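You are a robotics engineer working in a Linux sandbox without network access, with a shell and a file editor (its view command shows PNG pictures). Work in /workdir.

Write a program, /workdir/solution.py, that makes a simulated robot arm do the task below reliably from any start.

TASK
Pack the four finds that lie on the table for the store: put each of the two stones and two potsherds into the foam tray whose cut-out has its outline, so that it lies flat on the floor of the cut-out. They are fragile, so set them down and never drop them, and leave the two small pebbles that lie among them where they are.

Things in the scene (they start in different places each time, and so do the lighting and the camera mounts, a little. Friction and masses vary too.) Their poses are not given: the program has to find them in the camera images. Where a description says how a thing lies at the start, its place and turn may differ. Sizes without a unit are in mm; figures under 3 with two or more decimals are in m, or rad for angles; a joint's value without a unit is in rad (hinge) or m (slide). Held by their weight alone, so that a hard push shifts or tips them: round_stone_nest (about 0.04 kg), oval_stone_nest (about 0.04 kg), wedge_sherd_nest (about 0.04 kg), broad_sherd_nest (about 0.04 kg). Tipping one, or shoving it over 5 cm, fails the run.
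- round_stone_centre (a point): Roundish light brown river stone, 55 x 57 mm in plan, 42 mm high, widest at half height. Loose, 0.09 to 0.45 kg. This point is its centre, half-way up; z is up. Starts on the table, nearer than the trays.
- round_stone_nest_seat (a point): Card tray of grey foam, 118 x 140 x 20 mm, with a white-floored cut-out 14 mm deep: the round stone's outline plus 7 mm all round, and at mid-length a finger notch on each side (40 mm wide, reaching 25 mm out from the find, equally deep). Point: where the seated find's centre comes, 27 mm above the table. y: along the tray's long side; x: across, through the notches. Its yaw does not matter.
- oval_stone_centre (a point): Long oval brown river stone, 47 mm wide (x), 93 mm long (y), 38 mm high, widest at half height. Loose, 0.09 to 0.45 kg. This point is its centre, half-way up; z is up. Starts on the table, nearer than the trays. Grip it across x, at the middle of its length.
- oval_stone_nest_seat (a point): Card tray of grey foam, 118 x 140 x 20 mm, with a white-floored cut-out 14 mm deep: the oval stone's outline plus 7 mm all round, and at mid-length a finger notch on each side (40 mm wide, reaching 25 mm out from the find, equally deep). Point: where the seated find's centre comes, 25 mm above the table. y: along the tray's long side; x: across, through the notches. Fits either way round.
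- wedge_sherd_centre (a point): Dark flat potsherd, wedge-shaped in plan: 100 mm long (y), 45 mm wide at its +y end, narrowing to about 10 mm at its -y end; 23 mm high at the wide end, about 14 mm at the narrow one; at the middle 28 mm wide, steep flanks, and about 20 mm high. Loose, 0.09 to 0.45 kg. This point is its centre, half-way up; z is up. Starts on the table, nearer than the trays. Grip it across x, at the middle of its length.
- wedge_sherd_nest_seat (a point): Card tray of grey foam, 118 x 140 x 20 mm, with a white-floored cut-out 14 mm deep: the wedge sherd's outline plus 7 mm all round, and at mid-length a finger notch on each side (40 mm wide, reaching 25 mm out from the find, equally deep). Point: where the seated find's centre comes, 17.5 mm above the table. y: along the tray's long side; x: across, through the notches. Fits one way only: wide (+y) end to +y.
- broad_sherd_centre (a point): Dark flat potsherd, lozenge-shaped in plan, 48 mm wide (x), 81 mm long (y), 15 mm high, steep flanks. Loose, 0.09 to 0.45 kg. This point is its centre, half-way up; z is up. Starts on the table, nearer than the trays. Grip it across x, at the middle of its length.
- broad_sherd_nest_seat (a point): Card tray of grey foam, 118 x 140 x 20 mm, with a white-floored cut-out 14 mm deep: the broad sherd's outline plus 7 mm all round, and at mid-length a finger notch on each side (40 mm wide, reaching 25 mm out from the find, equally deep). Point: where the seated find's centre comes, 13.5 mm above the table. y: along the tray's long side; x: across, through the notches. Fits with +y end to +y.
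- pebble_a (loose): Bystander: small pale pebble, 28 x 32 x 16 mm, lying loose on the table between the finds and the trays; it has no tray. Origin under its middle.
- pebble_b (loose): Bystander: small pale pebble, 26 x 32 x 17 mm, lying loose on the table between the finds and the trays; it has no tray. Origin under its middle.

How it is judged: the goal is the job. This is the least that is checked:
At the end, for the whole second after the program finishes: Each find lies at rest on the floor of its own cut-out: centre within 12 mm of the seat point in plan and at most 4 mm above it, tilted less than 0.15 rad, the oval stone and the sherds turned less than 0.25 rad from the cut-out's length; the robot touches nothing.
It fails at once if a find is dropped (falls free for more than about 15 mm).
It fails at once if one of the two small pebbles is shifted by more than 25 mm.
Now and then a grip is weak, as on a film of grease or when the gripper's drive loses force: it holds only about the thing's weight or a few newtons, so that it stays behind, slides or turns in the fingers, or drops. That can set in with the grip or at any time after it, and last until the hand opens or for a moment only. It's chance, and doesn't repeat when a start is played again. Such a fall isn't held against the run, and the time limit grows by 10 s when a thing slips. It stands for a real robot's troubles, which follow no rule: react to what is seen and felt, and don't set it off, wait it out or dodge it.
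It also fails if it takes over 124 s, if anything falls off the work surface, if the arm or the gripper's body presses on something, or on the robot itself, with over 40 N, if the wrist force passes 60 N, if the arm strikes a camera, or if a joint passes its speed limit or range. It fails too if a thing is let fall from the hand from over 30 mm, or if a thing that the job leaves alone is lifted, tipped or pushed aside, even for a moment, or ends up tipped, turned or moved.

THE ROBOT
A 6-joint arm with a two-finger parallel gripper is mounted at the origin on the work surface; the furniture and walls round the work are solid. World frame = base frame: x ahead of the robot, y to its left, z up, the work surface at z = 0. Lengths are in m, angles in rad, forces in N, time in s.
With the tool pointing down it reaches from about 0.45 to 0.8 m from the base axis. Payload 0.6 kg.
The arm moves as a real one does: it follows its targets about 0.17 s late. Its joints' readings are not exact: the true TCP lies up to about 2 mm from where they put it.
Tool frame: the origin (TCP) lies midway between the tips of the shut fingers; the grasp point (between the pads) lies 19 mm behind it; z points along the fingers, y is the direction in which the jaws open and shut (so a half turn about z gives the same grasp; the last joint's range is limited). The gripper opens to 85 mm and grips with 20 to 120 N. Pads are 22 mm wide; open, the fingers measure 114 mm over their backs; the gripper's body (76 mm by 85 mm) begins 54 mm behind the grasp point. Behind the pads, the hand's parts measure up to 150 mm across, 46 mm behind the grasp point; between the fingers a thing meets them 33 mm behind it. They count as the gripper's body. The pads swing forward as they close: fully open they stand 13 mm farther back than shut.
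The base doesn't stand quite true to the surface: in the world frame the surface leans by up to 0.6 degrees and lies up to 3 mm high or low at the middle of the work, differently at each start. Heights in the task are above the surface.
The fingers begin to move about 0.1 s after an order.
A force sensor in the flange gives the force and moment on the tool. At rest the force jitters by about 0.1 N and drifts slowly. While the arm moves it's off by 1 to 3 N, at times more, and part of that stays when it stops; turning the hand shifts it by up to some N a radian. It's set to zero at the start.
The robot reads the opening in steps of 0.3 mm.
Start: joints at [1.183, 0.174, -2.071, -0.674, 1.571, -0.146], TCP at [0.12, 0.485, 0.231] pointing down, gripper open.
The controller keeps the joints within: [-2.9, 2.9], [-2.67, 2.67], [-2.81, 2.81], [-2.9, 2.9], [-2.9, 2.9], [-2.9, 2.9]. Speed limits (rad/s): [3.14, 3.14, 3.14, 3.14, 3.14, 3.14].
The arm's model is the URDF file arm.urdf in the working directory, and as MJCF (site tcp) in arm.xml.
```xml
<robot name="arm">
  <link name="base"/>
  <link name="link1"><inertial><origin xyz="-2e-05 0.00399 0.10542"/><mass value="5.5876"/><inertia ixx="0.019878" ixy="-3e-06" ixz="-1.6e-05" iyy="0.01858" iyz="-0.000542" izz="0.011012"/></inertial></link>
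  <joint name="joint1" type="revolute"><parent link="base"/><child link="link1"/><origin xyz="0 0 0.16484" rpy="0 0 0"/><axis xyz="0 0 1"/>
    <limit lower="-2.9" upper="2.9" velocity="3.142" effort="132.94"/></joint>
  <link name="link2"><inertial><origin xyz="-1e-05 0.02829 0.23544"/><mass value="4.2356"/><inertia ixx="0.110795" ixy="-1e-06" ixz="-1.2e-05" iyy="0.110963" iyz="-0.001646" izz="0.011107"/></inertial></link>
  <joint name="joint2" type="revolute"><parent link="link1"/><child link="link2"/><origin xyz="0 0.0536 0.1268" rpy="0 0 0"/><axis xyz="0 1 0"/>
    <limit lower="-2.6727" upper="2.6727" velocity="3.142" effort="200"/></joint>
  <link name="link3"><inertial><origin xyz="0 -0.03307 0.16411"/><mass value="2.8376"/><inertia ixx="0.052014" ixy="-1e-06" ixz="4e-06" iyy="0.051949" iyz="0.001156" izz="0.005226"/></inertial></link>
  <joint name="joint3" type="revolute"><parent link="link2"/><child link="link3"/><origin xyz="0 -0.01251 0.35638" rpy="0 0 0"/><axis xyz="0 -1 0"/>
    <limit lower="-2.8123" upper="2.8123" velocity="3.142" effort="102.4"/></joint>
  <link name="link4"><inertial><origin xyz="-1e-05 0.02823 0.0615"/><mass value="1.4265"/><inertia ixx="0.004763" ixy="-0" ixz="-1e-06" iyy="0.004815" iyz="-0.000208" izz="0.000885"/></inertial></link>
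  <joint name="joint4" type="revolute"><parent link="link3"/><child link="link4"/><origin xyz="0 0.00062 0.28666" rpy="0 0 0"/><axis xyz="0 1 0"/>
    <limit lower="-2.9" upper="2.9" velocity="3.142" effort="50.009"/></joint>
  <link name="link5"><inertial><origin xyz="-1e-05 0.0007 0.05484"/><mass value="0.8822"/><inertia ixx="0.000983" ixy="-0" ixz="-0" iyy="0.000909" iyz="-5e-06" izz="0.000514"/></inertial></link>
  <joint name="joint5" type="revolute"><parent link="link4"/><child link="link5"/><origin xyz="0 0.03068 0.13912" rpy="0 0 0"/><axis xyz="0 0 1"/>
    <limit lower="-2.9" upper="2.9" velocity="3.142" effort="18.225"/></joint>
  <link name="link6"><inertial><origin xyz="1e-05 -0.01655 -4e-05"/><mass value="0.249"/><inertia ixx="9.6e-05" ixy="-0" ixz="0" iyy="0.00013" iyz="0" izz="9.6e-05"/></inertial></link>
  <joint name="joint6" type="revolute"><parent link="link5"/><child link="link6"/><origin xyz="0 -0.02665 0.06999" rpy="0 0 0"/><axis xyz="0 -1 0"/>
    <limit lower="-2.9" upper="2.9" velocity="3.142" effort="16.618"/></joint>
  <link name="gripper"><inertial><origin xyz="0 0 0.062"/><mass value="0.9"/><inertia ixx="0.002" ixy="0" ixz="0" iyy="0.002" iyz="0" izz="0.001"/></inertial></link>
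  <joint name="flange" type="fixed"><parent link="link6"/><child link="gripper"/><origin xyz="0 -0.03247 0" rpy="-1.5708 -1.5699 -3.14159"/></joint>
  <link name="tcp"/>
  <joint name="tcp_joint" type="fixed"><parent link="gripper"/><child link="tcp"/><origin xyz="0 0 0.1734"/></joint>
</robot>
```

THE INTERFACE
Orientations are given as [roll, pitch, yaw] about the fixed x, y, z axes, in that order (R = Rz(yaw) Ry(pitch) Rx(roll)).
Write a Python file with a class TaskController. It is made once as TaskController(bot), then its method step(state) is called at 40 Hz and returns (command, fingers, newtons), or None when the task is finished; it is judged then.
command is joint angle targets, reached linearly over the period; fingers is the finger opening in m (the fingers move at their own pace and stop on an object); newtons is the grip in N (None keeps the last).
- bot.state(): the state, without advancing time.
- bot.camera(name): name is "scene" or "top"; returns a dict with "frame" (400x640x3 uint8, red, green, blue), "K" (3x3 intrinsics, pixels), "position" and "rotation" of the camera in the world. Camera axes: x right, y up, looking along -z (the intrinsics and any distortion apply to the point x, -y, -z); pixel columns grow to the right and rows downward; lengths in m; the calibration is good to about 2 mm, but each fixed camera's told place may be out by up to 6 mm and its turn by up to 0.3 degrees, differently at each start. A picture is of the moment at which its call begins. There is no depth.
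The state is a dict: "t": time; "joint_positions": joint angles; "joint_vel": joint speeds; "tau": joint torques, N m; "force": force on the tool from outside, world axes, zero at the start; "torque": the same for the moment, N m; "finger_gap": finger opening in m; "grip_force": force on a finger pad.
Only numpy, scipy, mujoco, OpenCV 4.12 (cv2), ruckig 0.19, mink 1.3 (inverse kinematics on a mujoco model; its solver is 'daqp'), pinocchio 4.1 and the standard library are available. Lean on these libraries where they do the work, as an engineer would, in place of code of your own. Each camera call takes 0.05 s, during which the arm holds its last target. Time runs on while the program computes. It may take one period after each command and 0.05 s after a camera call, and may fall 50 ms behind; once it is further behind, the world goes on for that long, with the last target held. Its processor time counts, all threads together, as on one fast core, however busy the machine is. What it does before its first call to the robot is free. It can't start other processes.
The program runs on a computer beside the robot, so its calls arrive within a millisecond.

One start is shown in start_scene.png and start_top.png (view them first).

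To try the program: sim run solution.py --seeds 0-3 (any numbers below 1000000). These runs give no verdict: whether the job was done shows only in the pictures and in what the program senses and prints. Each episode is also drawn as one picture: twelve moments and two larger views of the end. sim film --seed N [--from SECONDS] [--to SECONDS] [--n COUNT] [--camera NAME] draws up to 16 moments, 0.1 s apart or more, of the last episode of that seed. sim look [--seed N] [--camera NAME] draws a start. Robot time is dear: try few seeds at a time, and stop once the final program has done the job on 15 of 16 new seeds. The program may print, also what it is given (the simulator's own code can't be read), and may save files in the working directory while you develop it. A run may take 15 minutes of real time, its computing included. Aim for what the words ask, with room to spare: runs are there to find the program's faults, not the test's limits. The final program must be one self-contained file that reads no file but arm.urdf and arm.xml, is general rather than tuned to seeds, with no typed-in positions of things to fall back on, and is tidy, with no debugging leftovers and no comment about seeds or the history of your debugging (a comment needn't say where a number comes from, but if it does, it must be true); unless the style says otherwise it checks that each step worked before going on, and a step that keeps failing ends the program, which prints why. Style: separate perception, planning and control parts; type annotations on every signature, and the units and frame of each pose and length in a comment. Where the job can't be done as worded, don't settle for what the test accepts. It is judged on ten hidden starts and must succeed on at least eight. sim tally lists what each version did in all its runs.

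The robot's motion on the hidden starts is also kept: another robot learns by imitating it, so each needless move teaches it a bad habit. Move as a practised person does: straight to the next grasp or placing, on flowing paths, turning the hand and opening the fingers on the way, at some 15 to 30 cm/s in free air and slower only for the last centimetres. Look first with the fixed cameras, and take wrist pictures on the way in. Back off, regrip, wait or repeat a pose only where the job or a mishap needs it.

View /workdir/start_scene.png

View /workdir/start_top.png

```bash
cd /workdir; ls -la; cat arm.xml; sim --help; nproc; python -V
```

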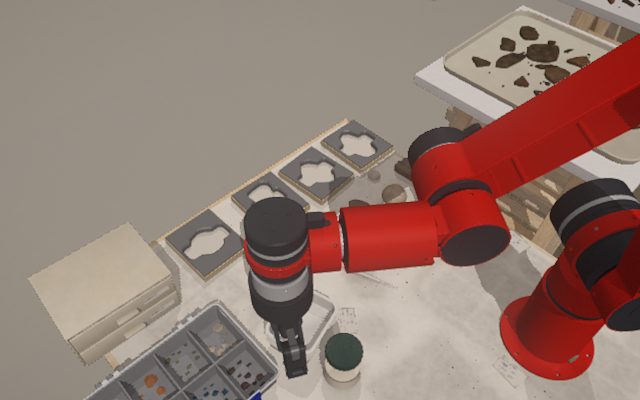

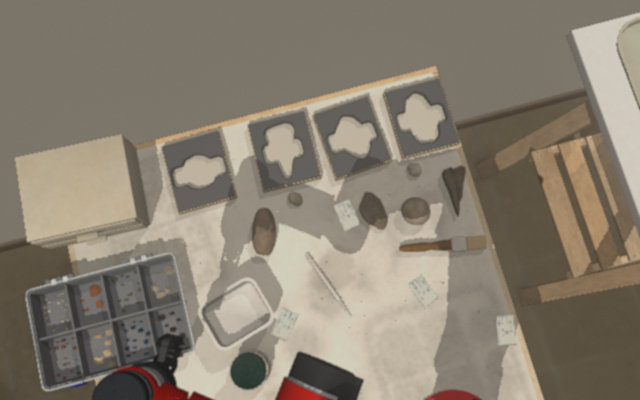

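```text
total 624
drwxr-xr-x  3 agent agent   4096 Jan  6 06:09 .
drwxr-xr-x 23 root  root    4096 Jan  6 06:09 ..
-rw-r--r--  1 agent agent   3061 Jan  1  1970 arm.urdf
-rw-r--r--  1 agent agent   2100 Jan  1  1970 arm.xml
drwxr-xr-x  2 agent agent   4096 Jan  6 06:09 pics
-rw-r--r--  1 agent agent 303799 Jan  1  1970 start_scene.png
-rw-r--r--  1 agent agent 310883 Jan  1  1970 start_top.png
<mujoco model="arm">
  <compiler angle="radian" eulerseq="XYZ"/>
  <worldbody>
    <body name="link1" pos="0 0 0.16484" euler="0 0 0">
      <joint name="joint1" axis="0 0 1" range="-2.9 2.9" armature="1.93"/>
      <inertial pos="-2e-05 0.00399 0.10542" mass="5.5876" fullinertia="0.019878 0.01858 0.011012 -3e-06 -1.6e-05 -0.000542"/>
      <body name="link2" pos="0 0.0536 0.1268" euler="0 0 0">
        <joint name="joint2" axis="0 1 0" range="-2.6727 2.6727" armature="3.21"/>
        <inertial pos="-1e-05 0.02829 0.23544" mass="4.2356" fullinertia="0.110795 0.110963 0.011107 -1e-06 -1.2e-05 -0.001646"/>
        <body name="link3" pos="0 -0.01251 0.35638" euler="0 0 0">
          <joint name="joint3" axis="0 -1 0" range="-2.8123 2.8123" armature="1.12"/>
          <inertial pos="0 -0.03307 0.16411" mass="2.8376" fullinertia="0.052014 0.051949 0.005226 -1e-06 4e-06 0.001156"/>
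          <body name="link4" pos="0 0.00062 0.28666" euler="0 0 0">
            <joint name="joint4" axis="0 1 0" range="-2.9 2.9" armature="0.336"/>
            <inertial pos="-1e-05 0.02823 0.0615" mass="1.4265" fullinertia="0.004763 0.004815 0.000885 -0 -1e-06 -0.000208"/>
            <body name="link5" pos="0 0.03068 0.13912" euler="0 0 0">
              <joint name="joint5" axis="0 0 1" range="-2.9 2.9" armature="0.106"/>
              <inertial pos="-1e-05 0.0007 0.05484" mass="0.8822" fullinertia="0.000983 0.000909 0.000514 -0 -0 -5e-06"/>
              <body name="link6" pos="0 -0.02665 0.06999" euler="0 0 0">
                <joint name="joint6" axis="0 -1 0" range="-2.9 2.9" armature="0.0956"/>
                <inertial pos="1e-05 -0.01655 -4e-05" mass="0.249" fullinertia="9.6e-05 0.00013 9.6e-05 -0 0 0"/>
                <body name="gripper" pos="0 -0.03247 0" euler="-1.5708 -1.5699 -3.14159">
                  <inertial pos="0 0 0.062" mass="0.9" diaginertia="0.002 0.002 0.001"/>
                  <site name="tcp" pos="0 0 0.1734"/>
                </body>
              </body>
            </body>
          </body>
        </body>
      </body>
    </body>
  </worldbody>
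</mujoco>usage: sim [-h] {run,look,film,tally} ...

positional arguments:
  {run,look,film,tally}

options:
  -h, --help            show this help message and exit
4
Python 3.13.15
```

```bash
cd /workdir; sim run --help; sim look --help; sim film --help; sim tally; ls pics; for s in 1 2 3; do sim look --seed $s --camera top; done; ls pics
```

```text
usage: sim run [-h] [--seeds SEEDS] [--film] program

positional arguments:
  program

options:
  -h, --help     show this help message and exit
  --seeds SEEDS
  --film
usage: sim look [-h] [--seed SEED] [--camera CAMERA]

options:
  -h, --help       show this help message and exit
  --seed SEED
  --camera CAMERA
usage: sim film [-h] [--seed SEED] [--from START] [--to STOP] [--n N]
                [--camera CAMERA]

options:
  -h, --help       show this help message and exit
  --seed SEED
  --from START
  --to STOP
  --n N
  --camera CAMERA
no runs yet
picture: /workdir/pics/look_1.png
picture: /workdir/pics/look_2.png
picture: /workdir/pics/look_3.png
look_1.png
look_2.png
look_3.png
```

```bash
cd /workdir; mkdir -p data; cat > cap.py <<'E'
import pickle, glob, numpy as np
class TaskController:
    def __init__(s, bot):
        d={'state':bot.state(),'top':bot.camera('top'),'scene':bot.camera('scene'),'top2':bot.camera('top')}
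        n=len(glob.glob('/workdir/data/c*.pkl'))
        pickle.dump(d,open(f'/workdir/data/c{n:02d}.pkl','wb'))
        if n==0:
            print(d['state'])
        for c in('top','scene'): print({k:v for k,v in d[c].items() if k!='frame'})
    def step(s,st): return None
E
sim run cap.py --seeds 0-3; ls data pics
```

View /workdir/pics/look_1.png

```text
seed 0: ran (1.45 s)
  peaks (forces smoothed over 0.04 s; joint_speed as a share of its limit): {'wrist_N': 0.05, 'joint_speed': 0.0}
  printed:
    {'K': array([[691.19642213,   0.        , 315.38713897],
           [  0.        , 691.19642213, 187.60441999],
           [  0.        ,   0.        ,   1.        ]]), 'position': array([0.22777966, 0.24558955, 1.3438668 ]), 'rotation': array([ 0.18943033,  0.00315957, -1.56821565])}
    {'K': array([[524.20004603,   0.        , 317.11402202],
           [  0.        , 524.20004603, 196.13222708],
           [  0.        ,   0.        ,   1.        ]]), 'position': array([-0.19891274,  0.60615074,  0.91401275]), 'rotation': array([ 0.71317287,  0.02403502, -2.1411006 ])}
seed 1: ran (1.45 s)
  peaks (forces smoothed over 0.04 s; joint_speed as a share of its limit): {'wrist_N': 0.03, 'joint_speed': 0.0}
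  printed:
    {'t': 0.0, 'joint_positions': array([ 1.18278186,  0.17967213, -2.07089172, -0.66863505,  1.57082844,
           -0.14619715]), 'joint_vel': array([ 3.49164593e-04,  4.20488544e-05, -4.91882963e-04, -7.84188235e-06,
            1.83972904e-03,  1.21485851e-03]), 'tau': array([ -0.13664677, -22.20701549,  17.45719462,  -4.64760586,
             0.04061893,   0.04740005]), 'force': array([0., 0., 0.]), 'torque': array([0.00761911, 0.00507912, 0.00287097]), 'grip_force': 0.0, 'finger_gap': 0.085544}
    {'K': array([[691.19642213,   0.        , 315.38713897],
           [  0.        , 691.19642213, 187.60441999],
           [  0.        ,   0.        ,   1.        ]]), 'position': array([0.23839758, 0.24311098, 1.33837345]), 'rotation': array([ 0.15689497, -0.00429863, -1.58982653])}
    {'K': array([[524.20004603,   0.        , 317.11402202],
           [  0.        , 524.20004603, 196.13222708],
           [  0.        ,   0.        ,   1.        ]]), 'position': array([-0.17532863,  0.6301174 ,  0.91679363]), 'rotation': array([ 7.17173980e-01,  1.88286937e-04, -2.09144715e+00])}
seed 2: ran (1.45 s)
  peaks (forces smoothed over 0.04 s; joint_speed as a share of its limit): {'wrist_N': 0.42, 'joint_speed': 0.0}
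  printed:
    {'K': array([[691.19642213,   0.        , 315.38713897],
           [  0.        , 691.19642213, 187.60441999],
           [  0.        ,   0.        ,   1.        ]]), 'position': array([0.21119368, 0.22538395, 1.36438253]), 'rotation': array([ 0.18621879,  0.01514807, -1.59977085])}
    {'K': array([[524.20004603,   0.        , 317.11402202],
           [  0.        , 524.20004603, 196.13222708],
           [  0.        ,   0.        ,   1.        ]]), 'position': array([-0.20535276,  0.60456229,  0.91854463]), 'rotation': array([ 0.71605758,  0.0073955 , -2.10302766])}
seed 3: ran (1.45 s)
  peaks (forces smoothed over 0.04 s; joint_speed as a share of its limit): {'wrist_N': 0.06, 'joint_speed': 0.0}
  printed:
    {'K': array([[691.19642213,   0.        , 315.38713897],
           [  0.        , 691.19642213, 187.60441999],
           [  0.        ,   0.        ,   1.        ]]), 'position': array([0.21536495, 0.23051826, 1.35559593]), 'rotation': array([ 0.18202688,  0.00789998, -1.58306168])}
    {'K': array([[524.20004603,   0.        , 317.11402202],
           [  0.        , 524.20004603, 196.13222708],
           [  0.        ,   0.        ,   1.        ]]), 'position': array([-0.20329313,  0.61996586,  0.91415845]), 'rotation': array([ 0.72560327, -0.00946223, -2.0721666 ])}
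4 run
data:
c00.pkl
c01.pkl
c02.pkl
c03.pkl

pics:
look_1.png
look_2.png
look_3.png
```

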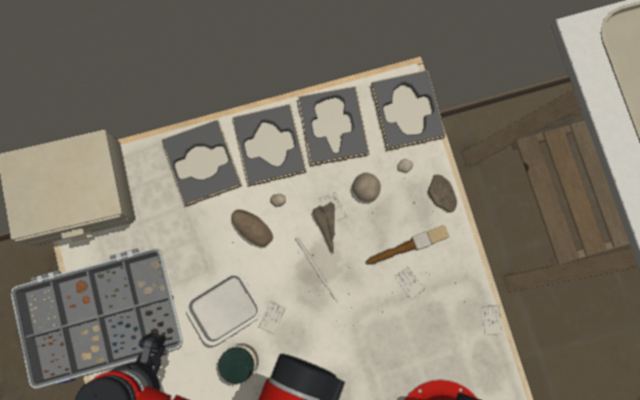

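```bash
cd /workdir; rm data/*; cat > cap.py <<'E'
import pickle, numpy as np
class TaskController:
    def __init__(s, bot):
        d={'state':bot.state(),'top':bot.camera('top'),'scene':bot.camera('scene'),'top2':bot.camera('top')}
        n='%d'%(d['top']['position'][0]*1e6)
        pickle.dump(d,open(f'/workdir/data/c{n}.pkl','wb'))
        print('ID',n)
    def step(s,st): return None
E
sim run cap.py --seeds 0-15 > cap.log; python - <<'E'
import re,os
t=open('cap.log').read()
for s,n in re.findall(r'seed (\d+):.*?ID (\d+)',t,re.S): os.rename(f'data/c{n}.pkl',f'data/s{int(s):03d}.pkl')
E
ls data
cat > util.py <<'E'
import pickle,numpy as np,cv2
from scipy.spatial.transform import Rotation as Ro
def load(s): return pickle.load(open(f'/workdir/data/s{s:03d}.pkl','rb'))
def proj(c,P):
    R=Ro.from_euler('xyz',c['rotation']).as_matrix()
    p=(P-c['position'])@R*np.array([1,-1,-1])
    u=p@c['K'].T
    return u[...,:2]/u[...,2:]
def rect(c,z,x0=0.3,x1=0.9,y0=-0.3,y1=0.6,res=0.001):
    X,Y=np.meshgrid(np.arange(x1,x0,-res),np.arange(y1,y0,-res),indexing='ij')
    u=proj(c,np.stack([X,Y,X*0+z],-1)).astype('f4')
    return cv2.remap(c['frame'],u[...,0],u[...,1],cv2.INTER_CUBIC)
E
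python - <<'E'
from util import *
for k in range(4):
    im=[rect(load(s)['top'],0.01) for s in range(4*k,4*k+4)]
    cv2.imwrite(f'pics/r{k}.png',np.vstack([np.hstack(im[:2]),np.hstack(im[2:])])[...,::-1])
print(load(0)['top'].keys())
d=load(0);print(np.std(d['top']['frame'].astype(float)-d['top2']['frame']))
E
```

View /workdir/pics/r0.png

View /workdir/pics/r1.png

View /workdir/pics/r2.png

View /workdir/pics/r3.png

```text
s000.pkl
s001.pkl
s002.pkl
s003.pkl
s004.pkl
s005.pkl
s006.pkl
s007.pkl
s008.pkl
s009.pkl
s010.pkl
s011.pkl
s012.pkl
s013.pkl
s014.pkl
s015.pkl
dict_keys(['frame', 'K', 'position', 'rotation'])
1.0456214608256627
```

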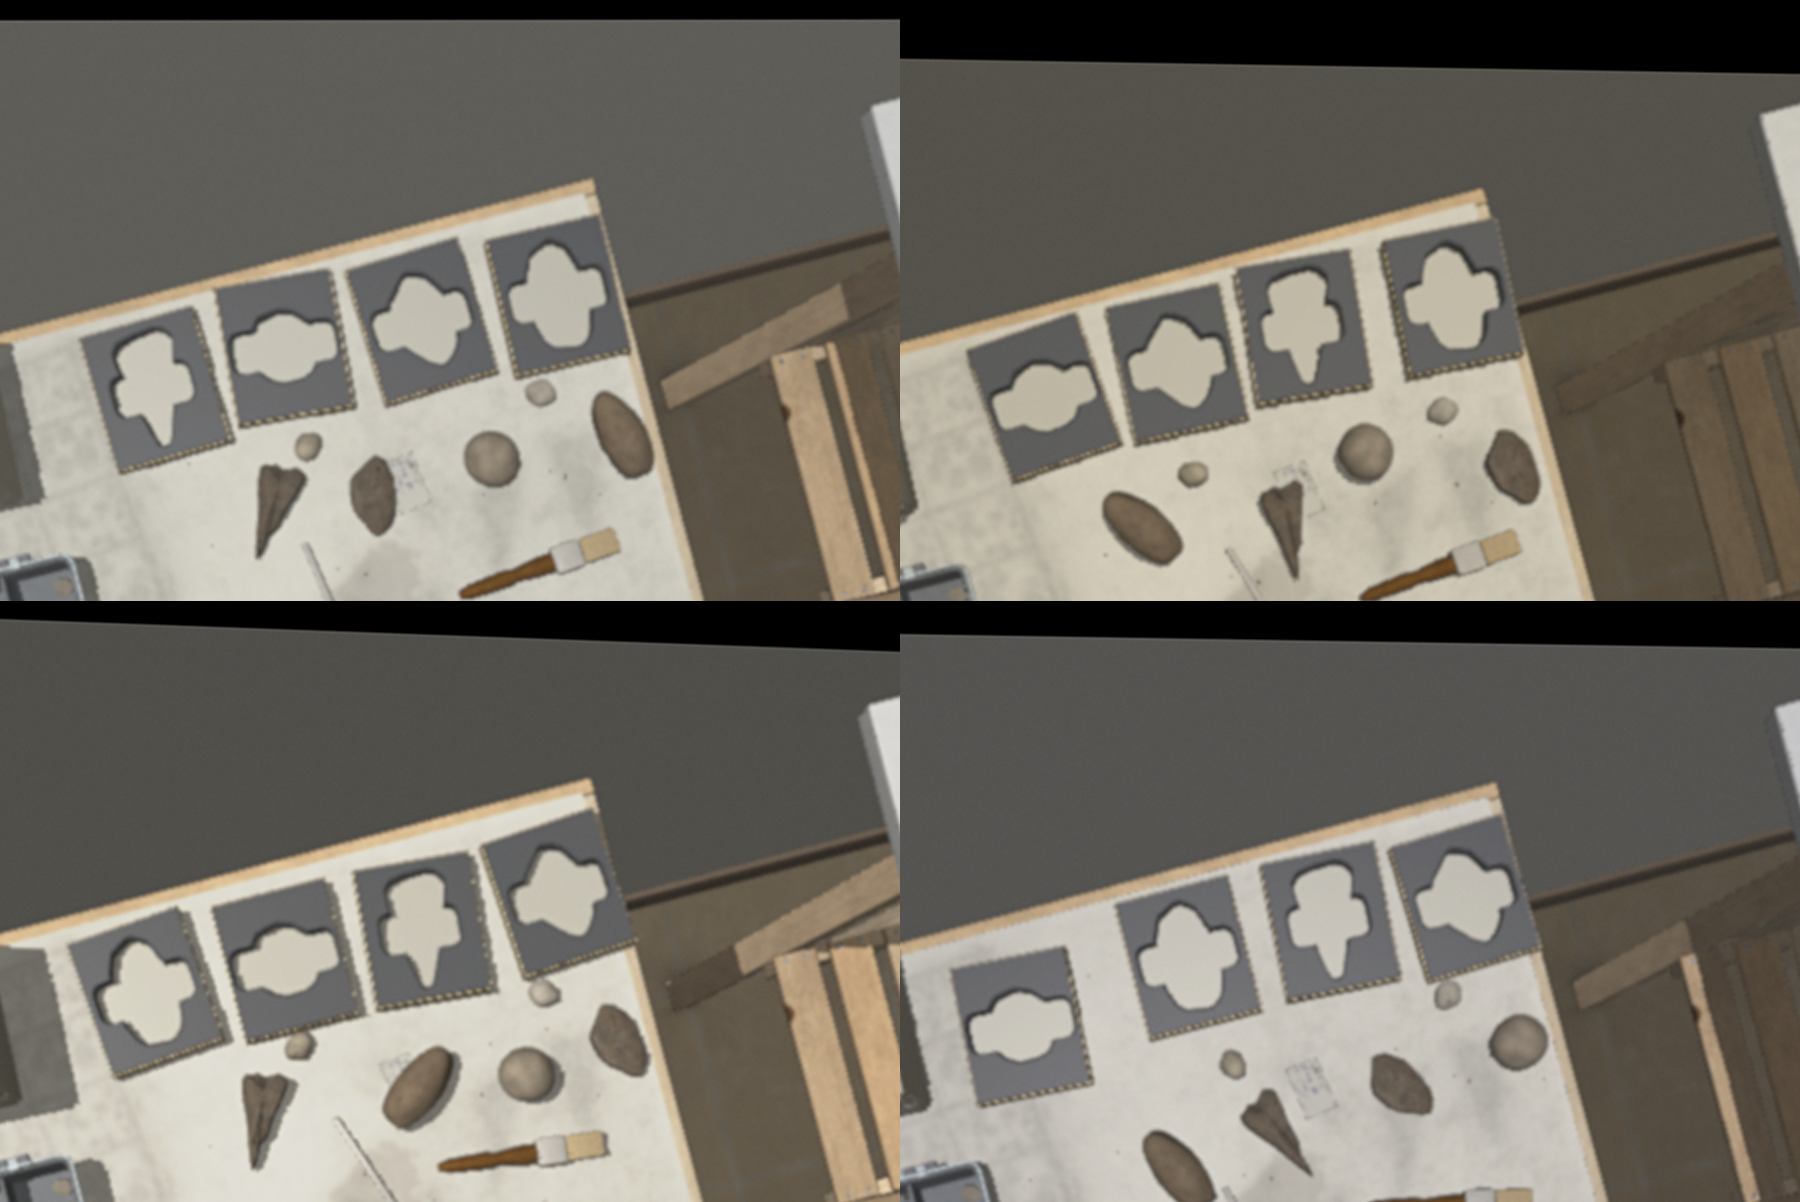

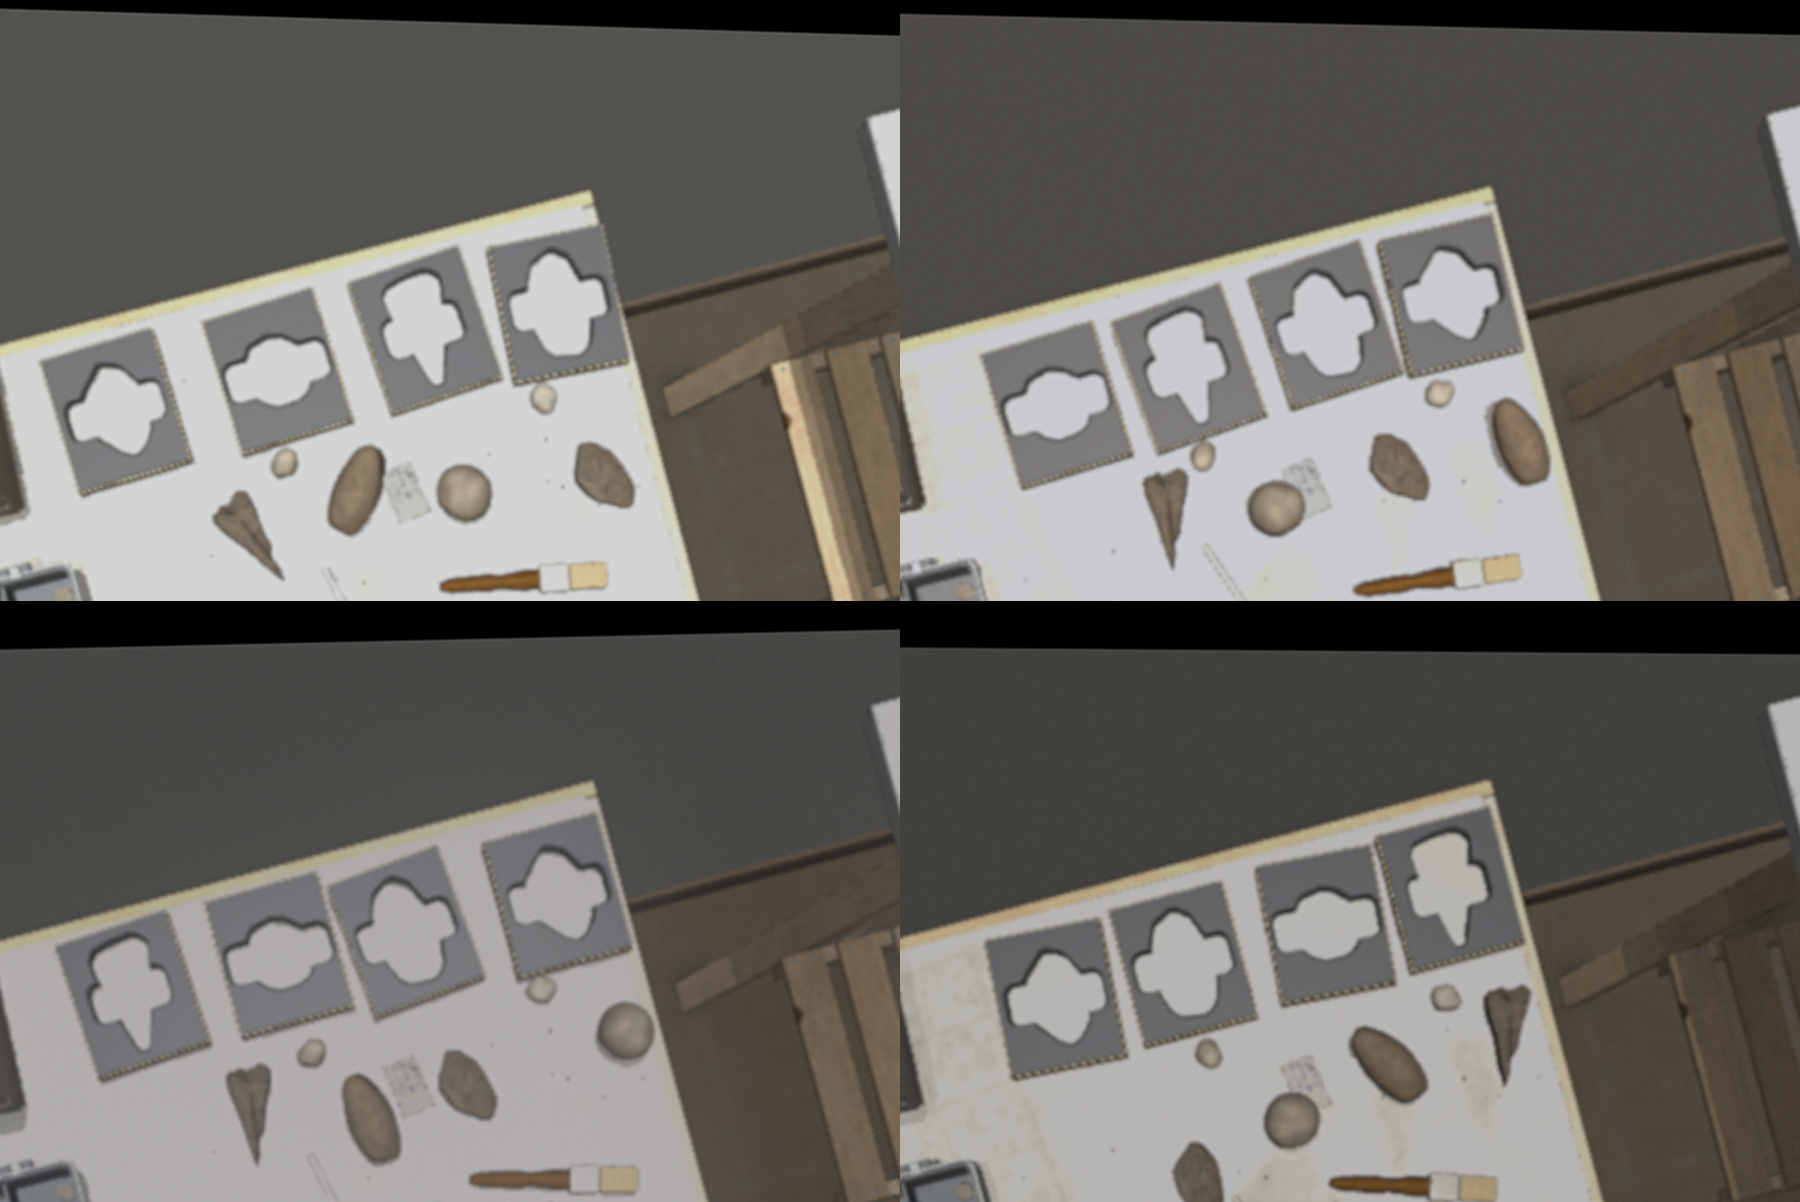

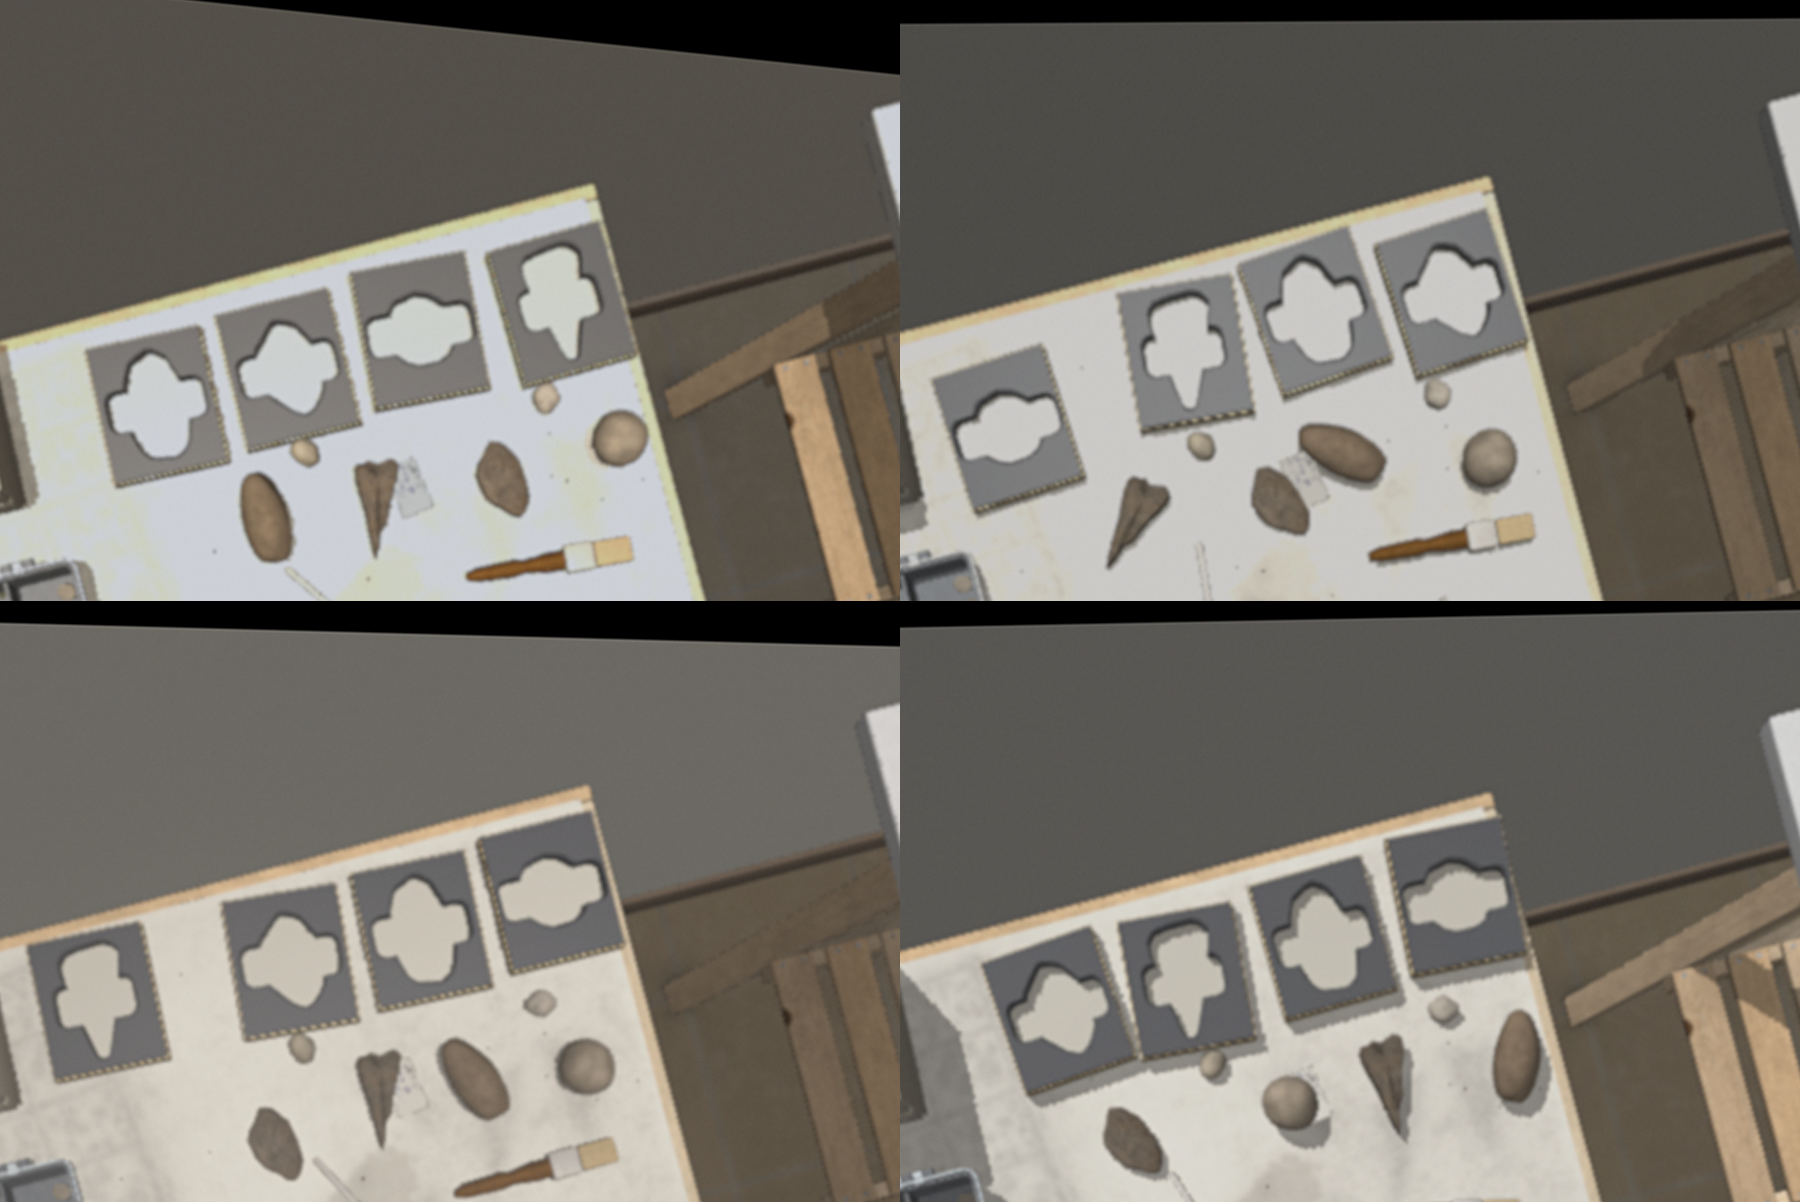

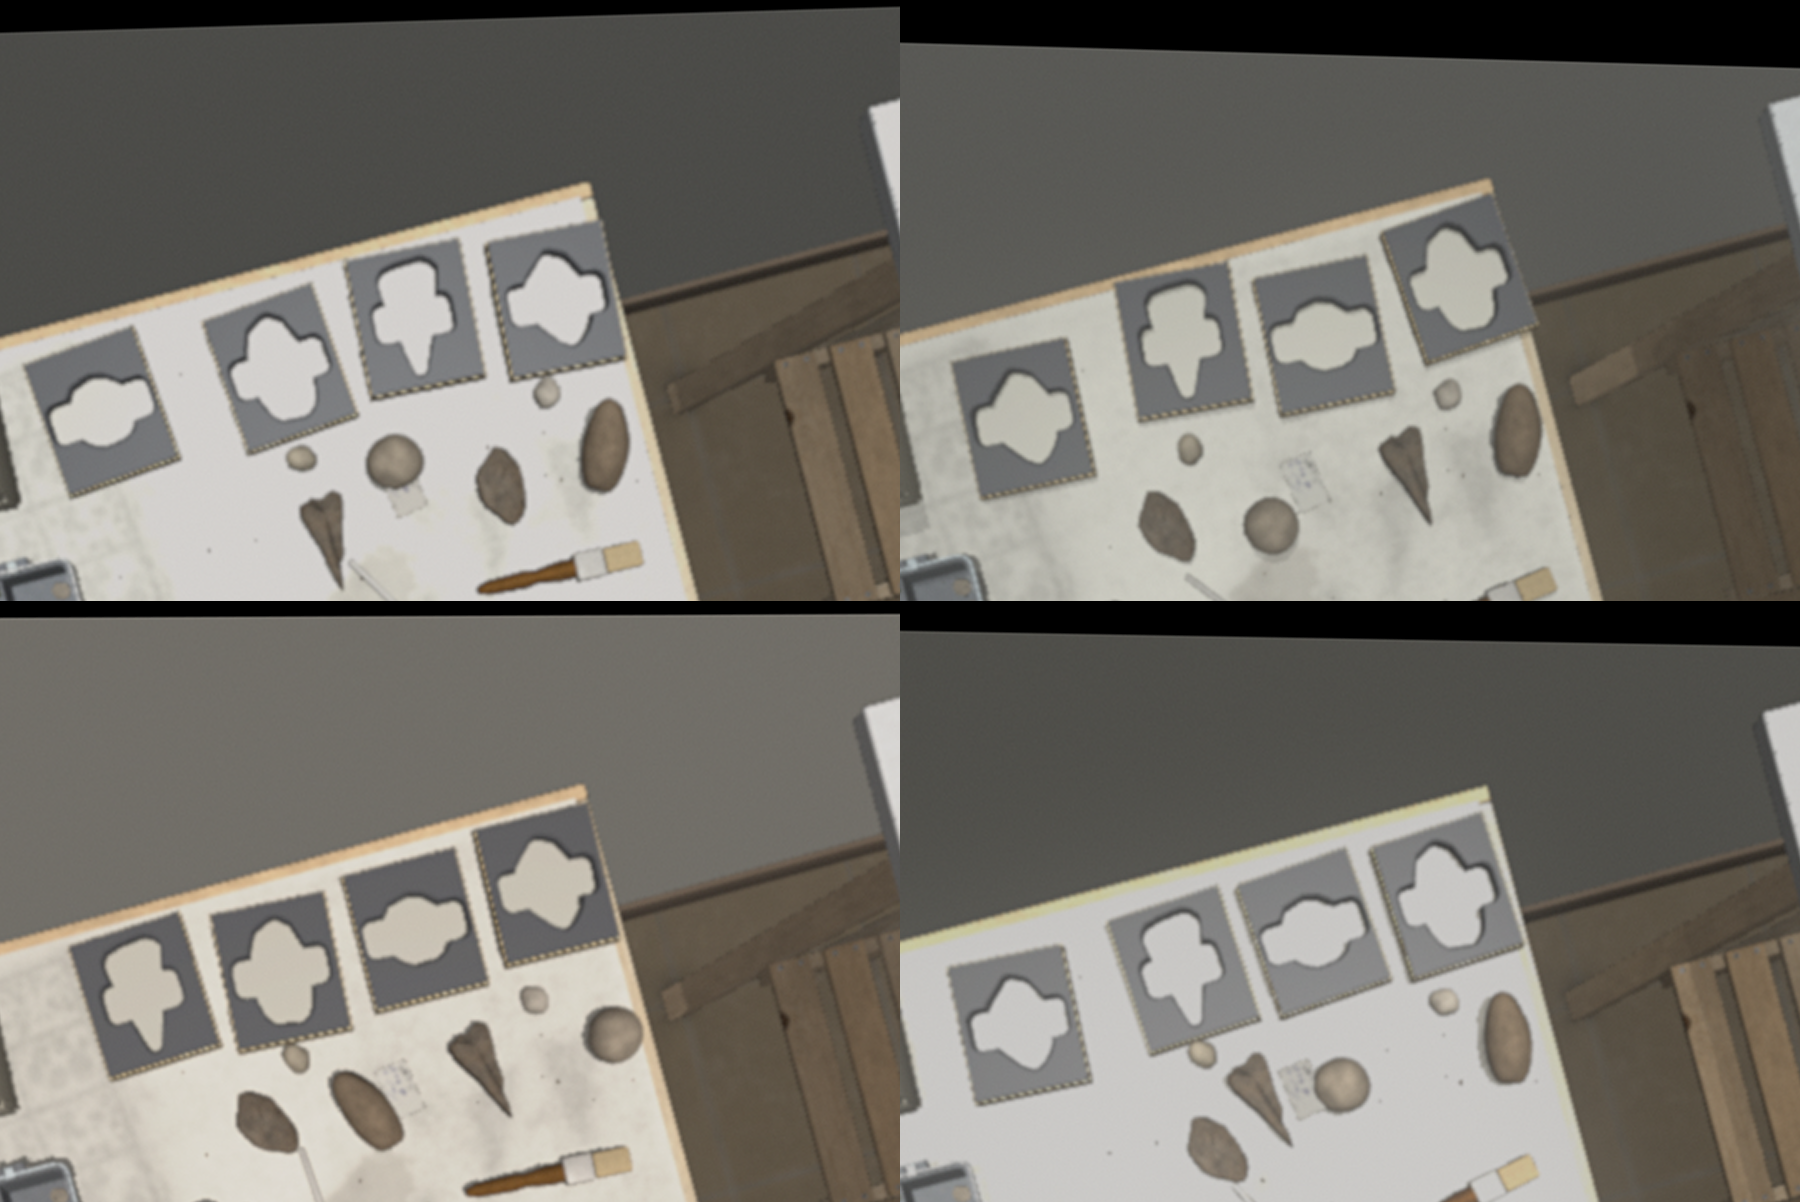

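```bash
cd /workdir; cat > kin.py <<'E'
import mujoco,numpy as np
from scipy.spatial.transform import Rotation as Ro
m=mujoco.MjModel.from_xml_path('/workdir/arm.xml');d=mujoco.MjData(m)
def fk(q):
    d.qpos[:]=q;mujoco.mj_kinematics(m,d);return d.site_xpos[0].copy(),d.site_xmat[0].reshape(3,3).copy()
def ik(p,yaw,q):
    R=Ro.from_euler('xyz',[np.pi,0,yaw]).as_matrix();q=np.array(q,float)
    for i in range(20):
        P,Q=fk(q);mujoco.mj_comPos(m,d);J=np.zeros((6,6));mujoco.mj_jacSite(m,d,J[:3],J[3:],0)
        e=np.r_[p-P,Ro.from_matrix(R@Q.T).as_rotvec()]
        if abs(e).max()<1e-6:break
        q+=np.linalg.solve(J,e)
    return q
E
python -c "
from kin import *
q=[1.183, 0.174, -2.071, -0.674, 1.571, -0.146]
p,R=fk(q);print(p,R,Ro.from_matrix(R).as_euler('xyz'));print(d.xpos)
y=Ro.from_matrix(R).as_euler('xyz')[2]
for p in [(.42,.1,.02),(.6,.05,.02),(.5,.5,.02)]: print(ik(np.array(p),y,q))
"
cat > ex1.py <<'E'
import pickle, sys, numpy as np
sys.path.insert(0,'/workdir')
from kin import *
class TaskController:
    def __init__(s, bot): s.bot=bot; s.g=s.run(); next(s.g)
    def run(s):
        st=yield
        q=st['joint_positions'].copy();p,R=fk(q);yaw=Ro.from_matrix(R).as_euler('xyz')[2]
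        y0=0.26+np.pi*np.round((yaw-0.26)/np.pi)
        shots=[];log=[]
        def shot():
            shots.append({'top':(s.bot.state(),s.bot.camera('top')),'scene':(s.bot.state(),s.bot.camera('scene'))})
        shot()
        cur=np.r_[p,yaw]
        for w,g in [((.33,.38,.16,y0),.07),((.38,.3,.075,y0),.07),((.44,.15,.075,y0+.5),.06),((.47,.0,.075,y0-.4),.05),((.6,.05,.075,y0),.05),((.56,.2,.075,y0),.03),((.53,.34,.075,y0),.03),((.49,.48,.075,y0),0.0)]:
            w=np.array(w);n=int(40*max(.9,np.linalg.norm(w[:3]-cur[:3])/.2))
            for i in range(1,n+15):
                u=min(1,i/n);u=u**3*(10-15*u+6*u*u);x=cur+(w-cur)*u
                q=ik(x[:3],x[3],q);st=yield (q,g,40)
                log.append((q,g,st))
            cur=w;shot()
        n='%d'%(shots[0]['top'][1]['position'][0]*1e6)
        pickle.dump((shots,log),open(f'/workdir/data/e{n}.pkl','wb'));print('ID',n)
        yield None
    def step(s,st): return s.g.send(st)
E
```

```bash
cd /workdir; sim run ex1.py --seeds 0 ; ls data/e*; python - <<'E'
import pickle,glob,cv2,numpy as np
sh,log=pickle.load(open(glob.glob('data/e*')[0],'rb'))
for c in('top','scene'):
    im=[s[c][1]['frame'] for s in sh]
    cv2.imwrite(f'pics/e_{c}.png',np.vstack([np.hstack(im[i:i+3]) for i in(0,3,6)])[...,::-1])
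E
```

View /workdir/pics/e_top.png

View /workdir/pics/e_scene.png

```text
[0.12001227 0.48535829 0.23112134] [[ 2.40317236e-01  9.70694368e-01 -2.64579086e-04]
 [ 9.70694389e-01 -2.40317271e-01 -1.11777831e-04]
 [-1.72085035e-04 -2.29963295e-04 -9.99999959e-01]] [-3.14136269e+00  1.72085036e-04  1.32810367e+00]
[[ 0.          0.          0.        ]
 [ 0.          0.          0.16484   ]
 [-0.04961991  0.0202688   0.29164   ]
 [-0.01470791  0.07265446  0.64263872]
 [ 0.0694009   0.28020019  0.46368392]
 [ 0.09360718  0.4205914   0.46365559]
 [ 0.12006677  0.4853813   0.43699134]
 [ 0.12005815  0.48537767  0.40452134]]
[-12.50109331 -41.29868953  71.59153044 114.46101727   1.57079664
 -13.83009331]
[-0.03738362  8.73701191 20.70123737 13.53502278  1.57079654 -1.36638362]
[ 0.6828435   1.04477845 -1.3903749  -0.86435641  1.57079714 -0.6461565 ]
```

```text
seed 0: ran (12.5 s)
  peaks (forces smoothed over 0.04 s; joint_speed as a share of its limit): {'wrist_N': 1.2, 'joint_speed': 0.51}
  printed:
    ID 227779
seed 0 drawn, picture: /workdir/pics/film_21_0.png
1 run
data/e227779.pkl
```

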